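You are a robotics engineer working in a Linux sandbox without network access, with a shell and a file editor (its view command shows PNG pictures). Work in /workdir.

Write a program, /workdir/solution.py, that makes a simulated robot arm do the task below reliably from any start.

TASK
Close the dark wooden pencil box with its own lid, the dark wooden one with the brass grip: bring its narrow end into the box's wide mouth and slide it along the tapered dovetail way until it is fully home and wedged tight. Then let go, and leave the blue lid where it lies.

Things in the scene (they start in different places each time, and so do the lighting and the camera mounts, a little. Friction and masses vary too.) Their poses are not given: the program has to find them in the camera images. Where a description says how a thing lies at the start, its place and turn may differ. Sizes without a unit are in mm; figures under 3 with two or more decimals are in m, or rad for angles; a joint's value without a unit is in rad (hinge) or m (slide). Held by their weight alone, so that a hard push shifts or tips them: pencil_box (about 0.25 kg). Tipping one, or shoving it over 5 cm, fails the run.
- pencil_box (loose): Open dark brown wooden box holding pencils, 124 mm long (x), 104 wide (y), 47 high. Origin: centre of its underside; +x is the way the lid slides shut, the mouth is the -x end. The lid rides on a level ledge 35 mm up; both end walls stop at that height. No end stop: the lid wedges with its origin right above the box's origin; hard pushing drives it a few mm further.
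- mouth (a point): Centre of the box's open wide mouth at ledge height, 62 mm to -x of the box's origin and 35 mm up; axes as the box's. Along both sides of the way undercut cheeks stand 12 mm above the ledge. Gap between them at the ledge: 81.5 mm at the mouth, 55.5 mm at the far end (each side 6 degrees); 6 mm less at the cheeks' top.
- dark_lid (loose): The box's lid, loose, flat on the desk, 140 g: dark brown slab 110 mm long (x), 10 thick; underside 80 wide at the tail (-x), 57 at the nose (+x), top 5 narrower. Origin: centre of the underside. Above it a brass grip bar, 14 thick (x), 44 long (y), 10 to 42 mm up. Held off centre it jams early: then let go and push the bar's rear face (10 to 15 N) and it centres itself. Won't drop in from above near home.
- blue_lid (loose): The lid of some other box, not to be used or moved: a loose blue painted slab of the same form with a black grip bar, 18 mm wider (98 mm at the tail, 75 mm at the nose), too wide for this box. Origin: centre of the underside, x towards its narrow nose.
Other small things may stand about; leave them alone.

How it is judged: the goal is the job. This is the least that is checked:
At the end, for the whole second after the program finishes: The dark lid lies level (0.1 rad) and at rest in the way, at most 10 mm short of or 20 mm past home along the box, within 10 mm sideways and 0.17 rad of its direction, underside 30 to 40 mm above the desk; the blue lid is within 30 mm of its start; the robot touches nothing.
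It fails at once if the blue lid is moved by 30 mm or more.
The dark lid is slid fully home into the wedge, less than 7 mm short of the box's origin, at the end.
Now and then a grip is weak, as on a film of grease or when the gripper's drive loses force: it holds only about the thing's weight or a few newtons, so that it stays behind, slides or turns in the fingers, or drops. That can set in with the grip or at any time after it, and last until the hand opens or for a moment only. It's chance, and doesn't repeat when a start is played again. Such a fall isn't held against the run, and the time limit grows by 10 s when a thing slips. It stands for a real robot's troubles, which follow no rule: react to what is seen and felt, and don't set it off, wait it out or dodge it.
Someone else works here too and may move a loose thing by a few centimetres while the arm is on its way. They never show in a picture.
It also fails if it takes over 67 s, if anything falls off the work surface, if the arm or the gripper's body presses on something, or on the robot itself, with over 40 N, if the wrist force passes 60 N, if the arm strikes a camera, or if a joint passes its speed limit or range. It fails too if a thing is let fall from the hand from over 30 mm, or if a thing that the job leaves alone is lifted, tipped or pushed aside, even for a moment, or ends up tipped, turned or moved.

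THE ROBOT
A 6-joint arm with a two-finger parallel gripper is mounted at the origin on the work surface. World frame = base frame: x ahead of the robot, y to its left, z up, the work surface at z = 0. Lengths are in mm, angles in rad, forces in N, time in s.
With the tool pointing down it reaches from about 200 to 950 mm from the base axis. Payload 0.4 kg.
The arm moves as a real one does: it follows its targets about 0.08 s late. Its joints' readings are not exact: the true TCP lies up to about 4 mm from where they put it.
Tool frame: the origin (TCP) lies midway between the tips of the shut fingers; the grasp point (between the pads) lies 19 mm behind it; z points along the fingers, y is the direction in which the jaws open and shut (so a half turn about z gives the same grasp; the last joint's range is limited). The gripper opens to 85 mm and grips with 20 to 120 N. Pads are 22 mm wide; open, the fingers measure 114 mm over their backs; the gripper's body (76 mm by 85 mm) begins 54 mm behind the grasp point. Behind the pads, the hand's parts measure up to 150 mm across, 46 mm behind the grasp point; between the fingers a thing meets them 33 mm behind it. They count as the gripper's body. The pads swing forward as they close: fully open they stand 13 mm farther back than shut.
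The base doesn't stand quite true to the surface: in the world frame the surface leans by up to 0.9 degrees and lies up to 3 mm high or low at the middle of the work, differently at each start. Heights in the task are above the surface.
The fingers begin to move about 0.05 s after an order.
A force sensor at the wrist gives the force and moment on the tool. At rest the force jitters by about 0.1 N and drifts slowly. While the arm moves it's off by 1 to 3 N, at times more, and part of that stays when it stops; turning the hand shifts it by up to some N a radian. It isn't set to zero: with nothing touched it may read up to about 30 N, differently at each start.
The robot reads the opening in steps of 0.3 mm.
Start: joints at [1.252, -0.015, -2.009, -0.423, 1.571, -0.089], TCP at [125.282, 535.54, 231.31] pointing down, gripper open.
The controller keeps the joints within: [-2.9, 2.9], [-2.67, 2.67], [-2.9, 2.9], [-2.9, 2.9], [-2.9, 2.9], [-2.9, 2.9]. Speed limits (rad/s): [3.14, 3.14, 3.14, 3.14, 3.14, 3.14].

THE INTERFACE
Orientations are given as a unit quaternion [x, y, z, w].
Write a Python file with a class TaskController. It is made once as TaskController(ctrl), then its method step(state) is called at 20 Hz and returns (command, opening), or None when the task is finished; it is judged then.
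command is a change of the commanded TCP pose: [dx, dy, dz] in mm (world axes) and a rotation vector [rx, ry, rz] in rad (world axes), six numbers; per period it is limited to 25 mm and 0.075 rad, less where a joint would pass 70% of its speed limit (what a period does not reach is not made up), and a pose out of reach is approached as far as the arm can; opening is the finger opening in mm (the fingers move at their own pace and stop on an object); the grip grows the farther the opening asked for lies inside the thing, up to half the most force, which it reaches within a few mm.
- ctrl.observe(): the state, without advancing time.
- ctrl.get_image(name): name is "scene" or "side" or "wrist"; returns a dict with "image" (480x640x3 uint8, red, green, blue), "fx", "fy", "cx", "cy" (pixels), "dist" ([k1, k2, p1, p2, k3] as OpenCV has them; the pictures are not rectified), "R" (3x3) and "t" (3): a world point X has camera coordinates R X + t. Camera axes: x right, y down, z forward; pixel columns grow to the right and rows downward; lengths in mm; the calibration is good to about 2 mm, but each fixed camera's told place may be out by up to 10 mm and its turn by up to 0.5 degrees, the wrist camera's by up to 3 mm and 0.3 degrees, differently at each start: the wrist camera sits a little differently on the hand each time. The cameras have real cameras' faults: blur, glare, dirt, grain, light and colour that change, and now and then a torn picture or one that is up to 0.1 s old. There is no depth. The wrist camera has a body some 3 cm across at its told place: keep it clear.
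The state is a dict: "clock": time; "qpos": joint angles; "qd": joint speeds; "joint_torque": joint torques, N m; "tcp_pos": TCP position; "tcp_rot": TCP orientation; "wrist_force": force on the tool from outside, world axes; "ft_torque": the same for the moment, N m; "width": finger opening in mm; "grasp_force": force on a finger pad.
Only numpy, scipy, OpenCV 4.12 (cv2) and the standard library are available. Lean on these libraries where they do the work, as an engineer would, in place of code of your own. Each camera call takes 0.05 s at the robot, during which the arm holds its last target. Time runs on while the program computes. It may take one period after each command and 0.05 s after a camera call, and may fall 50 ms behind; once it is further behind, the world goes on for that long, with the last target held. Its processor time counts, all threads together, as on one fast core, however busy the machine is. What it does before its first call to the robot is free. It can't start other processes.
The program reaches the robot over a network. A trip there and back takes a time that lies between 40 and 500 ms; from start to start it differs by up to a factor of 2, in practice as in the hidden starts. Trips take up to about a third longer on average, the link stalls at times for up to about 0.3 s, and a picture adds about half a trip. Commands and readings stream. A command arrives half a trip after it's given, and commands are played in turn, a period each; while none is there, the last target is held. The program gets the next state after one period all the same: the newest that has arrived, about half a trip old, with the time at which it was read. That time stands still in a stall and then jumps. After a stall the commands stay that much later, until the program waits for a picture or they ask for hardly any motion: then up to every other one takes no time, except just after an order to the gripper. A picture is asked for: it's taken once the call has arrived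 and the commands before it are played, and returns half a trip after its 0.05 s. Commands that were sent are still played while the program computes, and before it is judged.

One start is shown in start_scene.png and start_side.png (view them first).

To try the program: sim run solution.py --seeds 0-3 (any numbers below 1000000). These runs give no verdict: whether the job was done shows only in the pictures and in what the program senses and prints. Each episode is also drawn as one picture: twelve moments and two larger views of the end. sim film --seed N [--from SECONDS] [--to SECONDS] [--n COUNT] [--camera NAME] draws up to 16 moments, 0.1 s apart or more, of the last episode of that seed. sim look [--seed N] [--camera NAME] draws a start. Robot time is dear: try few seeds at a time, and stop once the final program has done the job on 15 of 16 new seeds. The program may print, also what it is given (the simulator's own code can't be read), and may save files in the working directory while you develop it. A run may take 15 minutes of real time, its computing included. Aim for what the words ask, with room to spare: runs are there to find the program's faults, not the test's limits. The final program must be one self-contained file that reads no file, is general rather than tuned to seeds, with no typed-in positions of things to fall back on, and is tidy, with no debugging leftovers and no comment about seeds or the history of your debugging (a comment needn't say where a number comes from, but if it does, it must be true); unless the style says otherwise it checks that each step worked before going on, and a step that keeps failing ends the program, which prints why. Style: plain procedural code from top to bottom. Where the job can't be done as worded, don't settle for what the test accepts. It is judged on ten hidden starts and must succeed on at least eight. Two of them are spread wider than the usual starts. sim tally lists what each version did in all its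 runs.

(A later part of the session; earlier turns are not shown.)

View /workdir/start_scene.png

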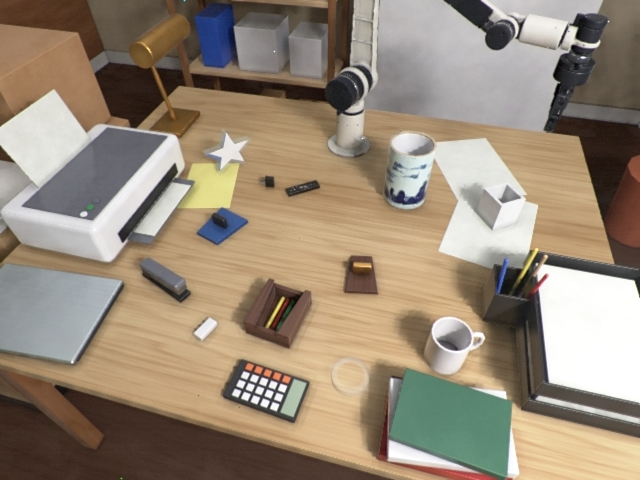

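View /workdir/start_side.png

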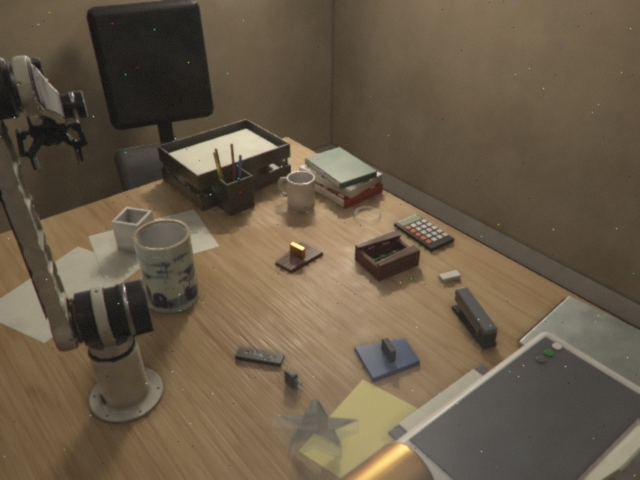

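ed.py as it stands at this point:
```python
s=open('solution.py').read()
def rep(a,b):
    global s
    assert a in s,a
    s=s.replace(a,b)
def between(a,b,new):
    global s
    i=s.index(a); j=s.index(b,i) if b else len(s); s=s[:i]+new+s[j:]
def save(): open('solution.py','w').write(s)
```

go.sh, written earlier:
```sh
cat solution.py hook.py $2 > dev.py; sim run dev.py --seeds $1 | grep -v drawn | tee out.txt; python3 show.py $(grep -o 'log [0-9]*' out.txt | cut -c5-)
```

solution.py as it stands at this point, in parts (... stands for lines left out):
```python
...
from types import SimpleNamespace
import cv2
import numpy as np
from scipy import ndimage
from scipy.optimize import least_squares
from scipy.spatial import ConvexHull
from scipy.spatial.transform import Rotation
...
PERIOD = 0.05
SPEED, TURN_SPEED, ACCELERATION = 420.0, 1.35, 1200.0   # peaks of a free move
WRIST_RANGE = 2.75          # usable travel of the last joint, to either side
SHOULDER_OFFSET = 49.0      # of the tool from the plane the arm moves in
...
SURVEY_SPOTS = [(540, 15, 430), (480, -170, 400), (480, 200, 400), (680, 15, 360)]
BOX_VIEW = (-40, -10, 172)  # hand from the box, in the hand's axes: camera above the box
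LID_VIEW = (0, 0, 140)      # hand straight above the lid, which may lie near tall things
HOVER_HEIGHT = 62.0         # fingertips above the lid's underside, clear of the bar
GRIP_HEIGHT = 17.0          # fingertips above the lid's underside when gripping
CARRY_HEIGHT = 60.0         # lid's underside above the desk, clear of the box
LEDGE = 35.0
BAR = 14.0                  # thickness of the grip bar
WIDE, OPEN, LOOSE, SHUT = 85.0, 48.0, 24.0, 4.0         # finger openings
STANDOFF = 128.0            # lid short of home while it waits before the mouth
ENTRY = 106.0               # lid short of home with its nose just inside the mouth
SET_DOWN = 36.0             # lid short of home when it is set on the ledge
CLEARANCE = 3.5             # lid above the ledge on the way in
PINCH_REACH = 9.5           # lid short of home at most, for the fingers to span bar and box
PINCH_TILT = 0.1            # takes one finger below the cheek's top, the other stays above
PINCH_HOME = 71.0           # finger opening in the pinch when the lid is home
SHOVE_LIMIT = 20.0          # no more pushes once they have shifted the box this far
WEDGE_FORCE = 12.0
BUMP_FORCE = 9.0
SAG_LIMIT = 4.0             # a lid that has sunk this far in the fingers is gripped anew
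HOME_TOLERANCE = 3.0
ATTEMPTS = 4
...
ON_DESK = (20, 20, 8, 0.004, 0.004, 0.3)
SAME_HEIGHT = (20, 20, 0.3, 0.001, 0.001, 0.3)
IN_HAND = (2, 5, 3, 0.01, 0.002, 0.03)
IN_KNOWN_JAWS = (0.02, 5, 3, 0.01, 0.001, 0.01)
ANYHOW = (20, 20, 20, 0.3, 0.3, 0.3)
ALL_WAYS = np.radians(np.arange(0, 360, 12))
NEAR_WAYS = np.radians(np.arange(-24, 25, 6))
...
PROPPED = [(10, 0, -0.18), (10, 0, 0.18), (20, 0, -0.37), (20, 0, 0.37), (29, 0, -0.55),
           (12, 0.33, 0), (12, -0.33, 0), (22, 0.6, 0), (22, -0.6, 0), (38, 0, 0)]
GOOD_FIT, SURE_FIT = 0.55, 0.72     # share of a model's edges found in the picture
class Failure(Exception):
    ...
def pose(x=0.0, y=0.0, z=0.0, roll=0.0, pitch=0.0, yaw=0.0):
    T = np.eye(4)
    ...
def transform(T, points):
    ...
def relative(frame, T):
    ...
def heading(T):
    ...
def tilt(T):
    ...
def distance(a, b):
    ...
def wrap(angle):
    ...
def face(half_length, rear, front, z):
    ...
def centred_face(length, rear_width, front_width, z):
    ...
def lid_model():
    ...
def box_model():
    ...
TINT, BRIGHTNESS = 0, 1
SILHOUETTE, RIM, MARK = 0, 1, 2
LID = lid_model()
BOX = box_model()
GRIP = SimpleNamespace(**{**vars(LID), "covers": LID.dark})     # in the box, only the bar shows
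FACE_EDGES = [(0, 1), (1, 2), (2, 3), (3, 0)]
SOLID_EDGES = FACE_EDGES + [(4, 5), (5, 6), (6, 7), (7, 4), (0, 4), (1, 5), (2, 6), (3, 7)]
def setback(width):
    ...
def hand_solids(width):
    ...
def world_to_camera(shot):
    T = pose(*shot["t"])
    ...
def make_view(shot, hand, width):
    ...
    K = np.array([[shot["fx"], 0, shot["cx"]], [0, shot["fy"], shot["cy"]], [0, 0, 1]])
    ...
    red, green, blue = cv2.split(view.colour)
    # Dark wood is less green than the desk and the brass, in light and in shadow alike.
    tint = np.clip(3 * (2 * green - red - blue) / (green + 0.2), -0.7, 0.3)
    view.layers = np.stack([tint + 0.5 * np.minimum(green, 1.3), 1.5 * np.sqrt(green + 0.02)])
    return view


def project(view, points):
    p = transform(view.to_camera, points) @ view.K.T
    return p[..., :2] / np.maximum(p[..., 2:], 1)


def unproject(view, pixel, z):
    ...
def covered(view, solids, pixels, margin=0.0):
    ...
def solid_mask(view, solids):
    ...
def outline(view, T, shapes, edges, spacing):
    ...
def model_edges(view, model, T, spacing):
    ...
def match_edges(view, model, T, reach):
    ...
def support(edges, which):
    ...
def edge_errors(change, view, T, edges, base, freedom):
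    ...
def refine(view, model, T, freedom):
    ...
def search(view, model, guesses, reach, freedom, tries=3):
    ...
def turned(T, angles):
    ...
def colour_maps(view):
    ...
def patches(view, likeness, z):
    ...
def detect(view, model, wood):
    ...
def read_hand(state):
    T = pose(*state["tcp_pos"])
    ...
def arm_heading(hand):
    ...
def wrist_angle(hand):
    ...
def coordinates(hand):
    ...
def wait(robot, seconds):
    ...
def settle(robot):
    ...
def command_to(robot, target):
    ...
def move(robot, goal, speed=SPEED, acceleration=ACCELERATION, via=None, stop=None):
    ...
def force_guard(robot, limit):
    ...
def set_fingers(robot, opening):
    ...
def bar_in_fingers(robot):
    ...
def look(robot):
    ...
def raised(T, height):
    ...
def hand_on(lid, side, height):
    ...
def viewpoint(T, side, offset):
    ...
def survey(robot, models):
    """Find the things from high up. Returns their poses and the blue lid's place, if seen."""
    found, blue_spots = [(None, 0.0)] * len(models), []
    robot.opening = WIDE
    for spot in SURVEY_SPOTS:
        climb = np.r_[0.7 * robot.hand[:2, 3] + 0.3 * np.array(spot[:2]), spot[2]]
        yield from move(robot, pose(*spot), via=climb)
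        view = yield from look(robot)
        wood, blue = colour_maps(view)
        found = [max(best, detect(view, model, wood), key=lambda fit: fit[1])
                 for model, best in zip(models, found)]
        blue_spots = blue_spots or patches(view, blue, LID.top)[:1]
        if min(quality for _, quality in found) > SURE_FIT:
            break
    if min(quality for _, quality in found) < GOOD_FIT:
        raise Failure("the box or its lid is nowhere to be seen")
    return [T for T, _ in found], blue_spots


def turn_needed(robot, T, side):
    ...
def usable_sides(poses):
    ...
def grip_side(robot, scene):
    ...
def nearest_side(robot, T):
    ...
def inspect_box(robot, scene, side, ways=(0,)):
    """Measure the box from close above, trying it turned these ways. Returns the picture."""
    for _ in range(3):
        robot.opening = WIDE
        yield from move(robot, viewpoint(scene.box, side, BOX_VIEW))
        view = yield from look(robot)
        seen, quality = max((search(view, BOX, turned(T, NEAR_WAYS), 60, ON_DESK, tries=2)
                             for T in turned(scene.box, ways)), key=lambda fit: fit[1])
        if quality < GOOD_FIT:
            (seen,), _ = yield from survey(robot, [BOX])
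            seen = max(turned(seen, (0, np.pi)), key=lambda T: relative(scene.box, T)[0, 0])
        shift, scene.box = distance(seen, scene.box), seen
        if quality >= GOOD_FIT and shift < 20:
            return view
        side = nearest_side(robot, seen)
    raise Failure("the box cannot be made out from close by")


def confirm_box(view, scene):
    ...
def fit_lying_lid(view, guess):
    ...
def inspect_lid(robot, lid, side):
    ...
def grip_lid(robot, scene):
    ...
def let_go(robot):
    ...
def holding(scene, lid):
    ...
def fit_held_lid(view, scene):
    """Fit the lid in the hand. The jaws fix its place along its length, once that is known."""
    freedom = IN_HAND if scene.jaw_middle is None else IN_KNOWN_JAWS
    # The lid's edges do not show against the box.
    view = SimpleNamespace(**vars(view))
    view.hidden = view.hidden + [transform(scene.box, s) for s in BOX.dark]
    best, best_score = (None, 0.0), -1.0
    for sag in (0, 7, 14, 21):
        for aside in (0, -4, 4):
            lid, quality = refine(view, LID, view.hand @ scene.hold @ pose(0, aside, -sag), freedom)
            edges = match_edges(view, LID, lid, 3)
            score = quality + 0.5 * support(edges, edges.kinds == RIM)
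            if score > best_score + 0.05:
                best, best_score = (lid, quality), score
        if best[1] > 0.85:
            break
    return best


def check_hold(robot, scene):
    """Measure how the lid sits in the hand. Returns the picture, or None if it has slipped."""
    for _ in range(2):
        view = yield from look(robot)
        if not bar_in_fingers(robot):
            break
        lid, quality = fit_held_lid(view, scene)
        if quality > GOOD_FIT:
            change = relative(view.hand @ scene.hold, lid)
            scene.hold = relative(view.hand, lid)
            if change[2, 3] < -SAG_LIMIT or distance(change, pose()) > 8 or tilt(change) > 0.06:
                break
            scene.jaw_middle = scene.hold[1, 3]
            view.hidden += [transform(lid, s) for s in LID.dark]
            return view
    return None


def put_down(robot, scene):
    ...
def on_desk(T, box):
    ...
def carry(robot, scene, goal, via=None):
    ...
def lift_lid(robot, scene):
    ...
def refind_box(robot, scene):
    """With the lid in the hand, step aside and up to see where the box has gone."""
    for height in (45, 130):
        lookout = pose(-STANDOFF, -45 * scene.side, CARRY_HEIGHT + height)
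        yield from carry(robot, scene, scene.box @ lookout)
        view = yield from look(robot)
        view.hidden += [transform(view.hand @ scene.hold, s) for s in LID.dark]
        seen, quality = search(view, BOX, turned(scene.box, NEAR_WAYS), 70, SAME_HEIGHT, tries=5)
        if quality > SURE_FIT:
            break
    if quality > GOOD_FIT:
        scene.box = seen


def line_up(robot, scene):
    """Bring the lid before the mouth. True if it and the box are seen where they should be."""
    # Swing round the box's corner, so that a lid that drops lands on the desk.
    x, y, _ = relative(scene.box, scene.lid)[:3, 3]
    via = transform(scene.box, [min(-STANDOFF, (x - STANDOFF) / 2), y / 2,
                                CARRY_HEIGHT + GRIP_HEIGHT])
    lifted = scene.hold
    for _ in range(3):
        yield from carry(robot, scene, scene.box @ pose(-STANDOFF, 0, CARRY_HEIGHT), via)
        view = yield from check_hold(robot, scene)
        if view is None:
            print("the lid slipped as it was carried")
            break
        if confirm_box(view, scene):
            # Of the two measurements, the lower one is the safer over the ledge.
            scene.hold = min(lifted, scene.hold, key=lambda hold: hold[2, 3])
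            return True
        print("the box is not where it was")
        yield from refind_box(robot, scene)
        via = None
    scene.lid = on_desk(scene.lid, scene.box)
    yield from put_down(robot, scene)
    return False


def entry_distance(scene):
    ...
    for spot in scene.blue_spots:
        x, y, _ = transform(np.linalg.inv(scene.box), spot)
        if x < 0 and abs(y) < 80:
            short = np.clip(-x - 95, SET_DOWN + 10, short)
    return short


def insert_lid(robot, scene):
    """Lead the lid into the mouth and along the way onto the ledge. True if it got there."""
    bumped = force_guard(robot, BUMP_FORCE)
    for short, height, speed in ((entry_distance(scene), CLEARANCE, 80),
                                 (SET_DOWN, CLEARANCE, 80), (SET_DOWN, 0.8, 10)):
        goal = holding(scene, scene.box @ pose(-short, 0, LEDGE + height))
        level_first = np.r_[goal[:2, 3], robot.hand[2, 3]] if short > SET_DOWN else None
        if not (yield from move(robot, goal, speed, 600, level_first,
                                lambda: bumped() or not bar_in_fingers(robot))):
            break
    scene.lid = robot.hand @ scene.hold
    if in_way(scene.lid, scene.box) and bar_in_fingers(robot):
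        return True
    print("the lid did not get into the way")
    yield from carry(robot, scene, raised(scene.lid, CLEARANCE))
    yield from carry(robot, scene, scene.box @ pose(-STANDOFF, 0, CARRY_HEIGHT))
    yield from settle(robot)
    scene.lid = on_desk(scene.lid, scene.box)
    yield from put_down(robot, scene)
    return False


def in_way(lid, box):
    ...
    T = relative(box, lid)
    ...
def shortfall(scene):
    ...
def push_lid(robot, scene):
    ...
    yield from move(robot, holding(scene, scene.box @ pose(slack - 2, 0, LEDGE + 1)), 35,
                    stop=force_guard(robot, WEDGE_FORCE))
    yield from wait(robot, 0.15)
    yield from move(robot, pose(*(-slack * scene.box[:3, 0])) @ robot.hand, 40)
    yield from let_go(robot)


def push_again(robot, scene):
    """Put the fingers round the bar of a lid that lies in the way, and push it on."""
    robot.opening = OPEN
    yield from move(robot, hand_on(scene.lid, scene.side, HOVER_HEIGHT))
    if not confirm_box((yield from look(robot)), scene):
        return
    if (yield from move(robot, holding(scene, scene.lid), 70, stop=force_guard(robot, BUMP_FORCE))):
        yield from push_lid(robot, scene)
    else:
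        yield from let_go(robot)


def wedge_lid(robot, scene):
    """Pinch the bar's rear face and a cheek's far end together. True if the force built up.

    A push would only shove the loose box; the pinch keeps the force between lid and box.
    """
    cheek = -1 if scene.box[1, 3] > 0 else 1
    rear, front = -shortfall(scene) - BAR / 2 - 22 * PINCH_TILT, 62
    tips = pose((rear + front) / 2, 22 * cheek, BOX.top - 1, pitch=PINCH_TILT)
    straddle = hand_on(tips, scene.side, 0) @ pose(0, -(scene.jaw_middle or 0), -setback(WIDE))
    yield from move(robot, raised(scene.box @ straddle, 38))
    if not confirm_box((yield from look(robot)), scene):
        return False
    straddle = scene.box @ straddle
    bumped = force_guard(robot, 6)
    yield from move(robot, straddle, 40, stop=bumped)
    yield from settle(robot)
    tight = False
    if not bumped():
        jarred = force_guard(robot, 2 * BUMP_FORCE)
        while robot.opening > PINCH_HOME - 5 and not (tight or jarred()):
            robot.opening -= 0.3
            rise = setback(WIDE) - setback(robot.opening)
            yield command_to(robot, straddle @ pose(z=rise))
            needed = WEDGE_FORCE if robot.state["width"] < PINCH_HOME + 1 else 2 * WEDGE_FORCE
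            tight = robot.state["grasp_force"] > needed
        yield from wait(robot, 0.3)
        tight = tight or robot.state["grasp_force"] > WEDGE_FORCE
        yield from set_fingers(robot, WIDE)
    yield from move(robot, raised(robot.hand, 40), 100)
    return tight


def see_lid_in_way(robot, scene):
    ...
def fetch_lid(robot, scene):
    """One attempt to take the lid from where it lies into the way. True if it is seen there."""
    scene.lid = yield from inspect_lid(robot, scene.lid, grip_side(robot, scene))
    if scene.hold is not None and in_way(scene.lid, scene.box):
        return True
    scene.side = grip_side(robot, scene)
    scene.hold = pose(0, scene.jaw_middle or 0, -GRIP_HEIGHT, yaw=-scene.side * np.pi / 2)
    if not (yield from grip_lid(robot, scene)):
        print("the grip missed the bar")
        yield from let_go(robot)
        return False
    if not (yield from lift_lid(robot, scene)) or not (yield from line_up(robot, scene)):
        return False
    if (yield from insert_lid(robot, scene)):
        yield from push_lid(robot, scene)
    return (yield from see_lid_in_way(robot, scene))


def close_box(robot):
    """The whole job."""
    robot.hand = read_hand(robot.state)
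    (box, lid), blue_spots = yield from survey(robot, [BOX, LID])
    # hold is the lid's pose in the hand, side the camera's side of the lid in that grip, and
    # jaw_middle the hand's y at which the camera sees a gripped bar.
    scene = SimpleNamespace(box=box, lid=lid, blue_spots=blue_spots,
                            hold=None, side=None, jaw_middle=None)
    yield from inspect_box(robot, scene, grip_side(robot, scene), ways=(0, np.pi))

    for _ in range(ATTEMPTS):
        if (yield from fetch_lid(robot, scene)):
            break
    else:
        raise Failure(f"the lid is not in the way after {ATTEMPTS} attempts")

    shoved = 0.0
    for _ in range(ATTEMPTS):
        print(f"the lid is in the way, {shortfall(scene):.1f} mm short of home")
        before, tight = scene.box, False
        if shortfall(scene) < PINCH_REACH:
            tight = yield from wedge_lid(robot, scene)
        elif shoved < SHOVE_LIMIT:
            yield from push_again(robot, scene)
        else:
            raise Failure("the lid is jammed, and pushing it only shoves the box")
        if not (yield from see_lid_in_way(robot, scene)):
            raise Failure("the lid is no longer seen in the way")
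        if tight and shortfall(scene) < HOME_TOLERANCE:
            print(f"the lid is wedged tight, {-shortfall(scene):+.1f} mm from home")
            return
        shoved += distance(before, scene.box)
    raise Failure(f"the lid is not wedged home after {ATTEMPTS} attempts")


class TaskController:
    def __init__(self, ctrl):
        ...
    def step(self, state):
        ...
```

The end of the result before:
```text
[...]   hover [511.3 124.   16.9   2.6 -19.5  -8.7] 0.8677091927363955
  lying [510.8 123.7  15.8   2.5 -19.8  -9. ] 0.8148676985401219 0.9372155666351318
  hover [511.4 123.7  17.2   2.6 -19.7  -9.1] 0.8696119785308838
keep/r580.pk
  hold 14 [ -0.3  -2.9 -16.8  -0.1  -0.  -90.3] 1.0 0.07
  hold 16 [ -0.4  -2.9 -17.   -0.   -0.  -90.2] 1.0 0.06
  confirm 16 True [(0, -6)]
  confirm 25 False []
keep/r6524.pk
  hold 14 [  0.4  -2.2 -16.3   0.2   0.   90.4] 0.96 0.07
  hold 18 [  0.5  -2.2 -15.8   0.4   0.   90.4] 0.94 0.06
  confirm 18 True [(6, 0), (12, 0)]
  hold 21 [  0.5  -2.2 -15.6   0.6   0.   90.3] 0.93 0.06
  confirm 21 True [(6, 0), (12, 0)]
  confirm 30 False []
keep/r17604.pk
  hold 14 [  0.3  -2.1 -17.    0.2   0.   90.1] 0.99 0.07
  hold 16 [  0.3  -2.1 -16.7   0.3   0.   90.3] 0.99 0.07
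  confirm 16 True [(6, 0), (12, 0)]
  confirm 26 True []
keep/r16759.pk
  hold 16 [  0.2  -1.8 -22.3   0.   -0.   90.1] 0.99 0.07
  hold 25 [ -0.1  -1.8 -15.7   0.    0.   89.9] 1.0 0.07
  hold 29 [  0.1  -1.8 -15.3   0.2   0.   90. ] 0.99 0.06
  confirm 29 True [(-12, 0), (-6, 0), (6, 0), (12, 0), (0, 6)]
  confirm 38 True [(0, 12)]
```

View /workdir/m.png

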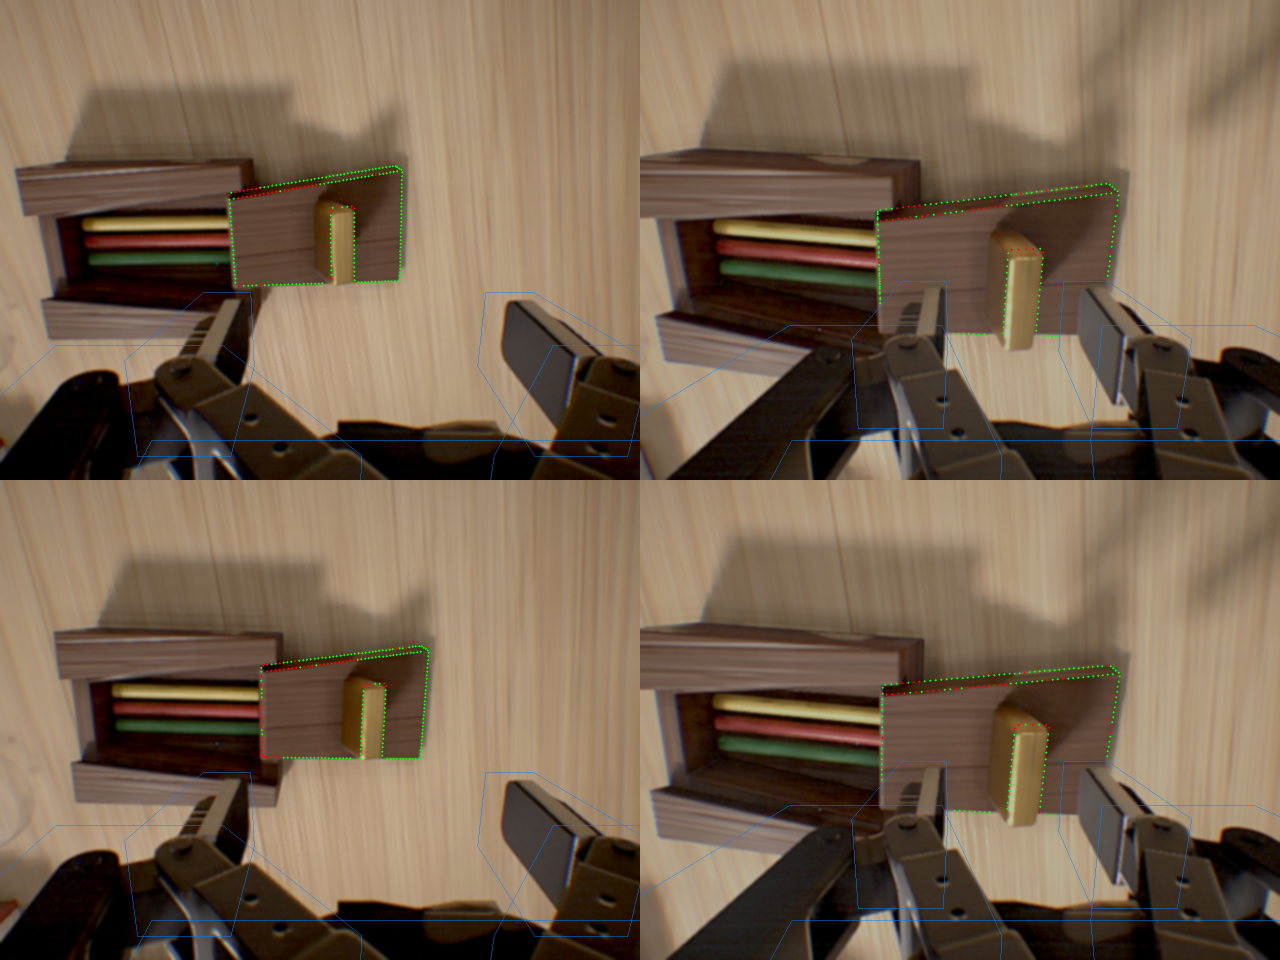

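```bash
cd /workdir; python3 - <<'E'
from ed import *
rep('def project(','''def without(view, model, T):
    """The same view, with the part that shows this thing left out of account."""
    hidden = view.hidden + [transform(T, solid) for solid in model.dark]
    return SimpleNamespace(**{**vars(view), "hidden": hidden})


def project(''')
rep('''    # The lid's edges do not show against the box.
    view = SimpleNamespace(**vars(view))
    view.hidden = view.hidden + [transform(scene.box, s) for s in BOX.dark]
''','''    view = without(view, BOX, scene.box)        # the lid's edges do not show against the box
''')
rep('''            view.hidden += [transform(lid, s) for s in LID.dark]
            return view''','''            return without(view, LID, lid)''')
rep('''        view.hidden += [transform(view.hand @ scene.hold, s) for s in LID.dark]
''','''        view = without(view, LID, view.hand @ scene.hold)
''')
rep('''where the box has gone."""''','''where the box is. True if sure."""''')
rep('''    if quality > GOOD_FIT:
        scene.box = seen

''','''    if quality > GOOD_FIT:
        scene.box = seen
    return quality > SURE_FIT

''')
rep('''        seen, quality = search(view, BOX, turned(scene.box, NEAR_WAYS), 70, SAME_HEIGHT, tries=5)
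''','''        seen, _ = search(view, BOX, turned(scene.box, NEAR_WAYS), 70, SAME_HEIGHT, tries=5)
        seen, quality = max((refine(view, BOX, seen @ pose(x), SAME_HEIGHT) for x in (0, -7, 7)),
                            key=lambda fit: fit[1])
''')
rep('    lifted = scene.hold\n','    lifted, refound = scene.hold, False\n')
rep('        if confirm_box(view, scene):\n','        if confirm_box(view, scene) or refound:\n')
rep('        yield from refind_box(','        refound = yield from refind_box(')
rep('def push_again(robot, scene)','def push_again(robot, scene, steady)')
rep('def wedge_lid(robot, scene)','def wedge_lid(robot, scene, steady)')
rep('''    if not confirm_box((yield from look(robot)), scene):
''','''    view = yield from look(robot)
    if not (confirm_box(without(view, LID, scene.lid), scene) or steady):
''')
rep('wedge_lid(robot, scene)\n','wedge_lid(robot, scene, steady)\n')
rep('push_again(robot, scene)\n','push_again(robot, scene, steady)\n')
rep('    shoved = 0.0\n','    # steady: the last two close looks showed the box in the same place.\n    shoved, steady = 0.0, False\n')
rep('        shoved += distance(before, scene.box)\n','        shoved += distance(before, scene.box)\n        steady = distance(before, scene.box) < 5\n')
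save()
E
cat > fault.py <<'E'
_F=dict(n=0,m=0)
def _fault(robot,st,names,r):
    key=abs(int(_L['trace'][0][0]['wrist_force'][0]*1000)) if _L['trace'] else 0
    _F['key']=key
    where={7094:('line_up',14),3506:('insert_lid',24)}.get(key)
    if where and where[0] in names: _F['n']+=1
    if where and _F['n']>=where[1] and _F['m']<6:
        _F['m']+=1; return r[0],34
    return r
_lu=line_up
def line_up(robot,scene):
    if _F['key']==580 and not _F['m']: _F['m']=1; scene.box=scene.box@pose(-22,20,yaw=.12)
    return (yield from _lu(robot,scene))
_pl=push_lid
def push_lid(robot,scene):
    if _F['key']==580 and not _F['n']: _F['n']=1; yield from let_go(robot)
    else: yield from _pl(robot,scene)
E
bash go.sh 2,3,5 fault.py | grep -v genexpr
```

View /workdir/m.png

```text
seed 2: ran (41.88 s, 3.53 s of it while the program computed)
  peaks (forces smoothed over 0.04 s; joint_speed as a share of its limit): {'wrist_N': 3.06, 'joint_speed': 0.43}; upsets: ['dark_lid was moved 19 mm at 8.0 s']
  printed:
    the box is not where it was
    the lid is in the way, 35.4 mm short of home
    the lid is in the way, 5.7 mm short of home
    the lid is wedged tight, -0.5 mm from home
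    log 580
seed 3: ran (42.66 s, 3.24 s of it while the program computed)
  peaks (forces smoothed over 0.04 s; joint_speed as a share of its limit): {'wrist_N': 3.44, 'joint_speed': 0.59}; upsets: ['dark_lid was moved 25 mm at 7.9 s']
  printed:
    the lid slipped as it was carried
    the lid is in the way, 5.9 mm short of home
    the lid is wedged tight, -0.9 mm from home
    log 7094
seed 5: ran (47.25 s, 4.24 s of it while the program computed)
  peaks (forces smoothed over 0.04 s; joint_speed as a share of its limit): {'wrist_N': 21.63, 'joint_speed': 0.48}
  printed:
    the lid did not get into the way
    the lid is in the way, 5.1 mm short of home
    the lid is wedged tight, -0.1 mm from home
    log 3506
3 run
580
3.2 survey BOX q=0.83 [618.3  58.4  -3.5  -0.    0.  -16.3] 
3.2 survey LID q=1.00 [ 496.2 -255.7    0.7   -0.    -0.   -24.8] 
8.8 inspect_lid LID q=0.99 [ 514.5 -265.7   -4.3   -0.    -0.   -25. ] 
10.3 grip_lid LID q=0.97 [ 514.4 -265.5   -3.8    0.    -0.1  -24.9] 
13.4 check_hold LID q=1.00 [ 516.1 -266.3   59.9   -0.1    0.1  -25.1] [ -0.1  -2.8 -16.8  -0.1  -0.  -90.3]
15.9 check_hold LID q=1.00 [478.3 106.3  59.6   0.    0.1  -9.2] [ -0.2  -2.8 -17.1  -0.1  -0.  -90.2]
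15.9 confirm_box BOX q=0.29 [601.9  83.4  -0.2  -0.    0.  -17. ] 
17.4 refind_box BOX q=0.97 [621.9  59.9  -0.2  -0.    0.  -16.3] 
19.0 check_hold LID q=1.00 [498.7  95.2  59.9  -0.1   0.  -16.2] [ -0.3  -2.8 -17.3  -0.    0.  -90.2]
19.0 confirm_box BOX q=0.88 [622.   60.   -0.2  -0.    0.  -15.7] 
24.2 see_lid_in_way GRIP q=0.84 [587.3  70.3  34.7  -0.   -0.  -15. ] 
25.6 confirm_box BOX q=0.90 [621.4  59.9  -0.2  -0.   -0.  -16.4] 
31.9 see_lid_in_way GRIP q=0.93 [618.6  60.1  35.4  -0.   -0.  -16.3] 
33.3 confirm_box BOX q=0.98 [624.   58.9   0.2  -0.   -0.  -16.2] 
40.3 see_lid_in_way GRIP q=0.90 [621.   59.8  35.   -0.    0.  -16.1] 
7094
3.2 survey BOX q=0.96 [ 641.4 -103.4   -2.5    0.1   -0.     3.5] 
3.2 survey LID q=0.96 [ 526.5 -322.4   -6.8   -0.     0.    61. ] 
9.6 inspect_lid LID q=0.97 [ 512.6 -299.4   -2.8    0.    -0.1   61.4] 
11.2 grip_lid LID q=0.96 [ 512.7 -299.5   -2.7    0.    -0.1   61.3] 
14.3 check_hold LID q=0.99 [ 511.7 -301.1   61.1    0.2   -0.    61.2] [  0.3  -1.7 -16.5   0.2   0.   89.9]
18.7 inspect_lid LID q=0.99 [ 513.9 -202.    -2.3    0.    -0.1   25.8] 
20.2 grip_lid LID q=0.97 [ 513.7 -202.1   -1.8    0.    -0.1   25.9] 
23.4 check_hold LID q=0.99 [ 513.3 -202.1   60.7    0.2    0.    26. ] [ -0.1  -1.7 -16.9   0.2  -0.   90.1]
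25.1 check_hold LID q=0.98 [ 511.4 -111.5   61.3    0.2   -0.1    3.6] [ -0.1  -1.7 -16.9   0.4  -0.   90.1]
25.1 confirm_box BOX q=0.78 [ 638.8 -103.2    1.1    0.    -0.     3.9] 
32.7 see_lid_in_way GRIP q=0.93 [ 637.1 -104.5   37.2   -0.    -0.     4.5] 
34.2 confirm_box BOX q=0.89 [ 643.  -103.4    1.9   -0.    -0.     3.6] 
41.1 see_lid_in_way GRIP q=0.95 [ 640.8 -104.1   36.2   -0.    -0.1    4.2] 
3506
3.2 survey BOX q=0.93 [620.7 115.7  -4.1   0.    0.   -8.2] 
3.2 survey LID q=0.99 [402.7 153.1  -2.2   0.    0.   32.8] 
9.6 inspect_lid LID q=0.97 [400.  150.4  -0.5   0.    0.   33.1] 
11.1 grip_lid LID q=0.94 [400.1 150.5  -0.1   0.    0.   33.3] 
14.3 check_hold LID q=0.92 [397.3 149.6  59.3   0.3   0.   32.9] [ -0.9  -2.2 -17.2   0.3   0.   89.6]
15.9 check_hold LID q=0.94 [487.4 132.3  61.1   0.1  -0.2  -8.4] [ -0.9  -2.2 -17.    0.5   0.   89.6]
15.9 confirm_box BOX q=0.85 [613.9 113.4   0.2   0.    0.   -8.3] 
21.6 see_lid_in_way GRIP q=0.71 [599.  105.1  34.7   0.    0.   -7.7] 
22.5 see_lid_in_way GRIP q=0.69 [598.9 105.2  34.3   0.    0.   -8.5] 
24.0 inspect_lid LID q=0.83 [528.  125.1  -1.2   0.    0.1  -7.7] 
25.5 grip_lid LID q=0.85 [528.  125.3  -0.9   0.1   0.1  -7.7] 
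28.6 check_hold LID q=0.89 [527.8 125.7  59.5   0.2  -0.   -8. ] [ -0.   -2.2 -16.4   0.2   0.   89.7]
29.6 check_hold LID q=0.95 [519.3 128.1  59.9   0.3  -0.1  -7.8] [ -0.1  -2.2 -16.4   0.4   0.   89.6]
29.6 confirm_box BOX q=0.83 [645.8 112.1  -0.6   0.   -0.   -7.4] 
37.1 see_lid_in_way GRIP q=0.95 [643.4 110.8  36.4   0.    0.   -6.6] 
39.0 confirm_box BOX q=0.81 [648.9 111.2   1.2   0.    0.   -7.5] 
45.7 see_lid_in_way GRIP q=0.93 [646.2 110.9  35.1   0.   -0.   -6.8]
```

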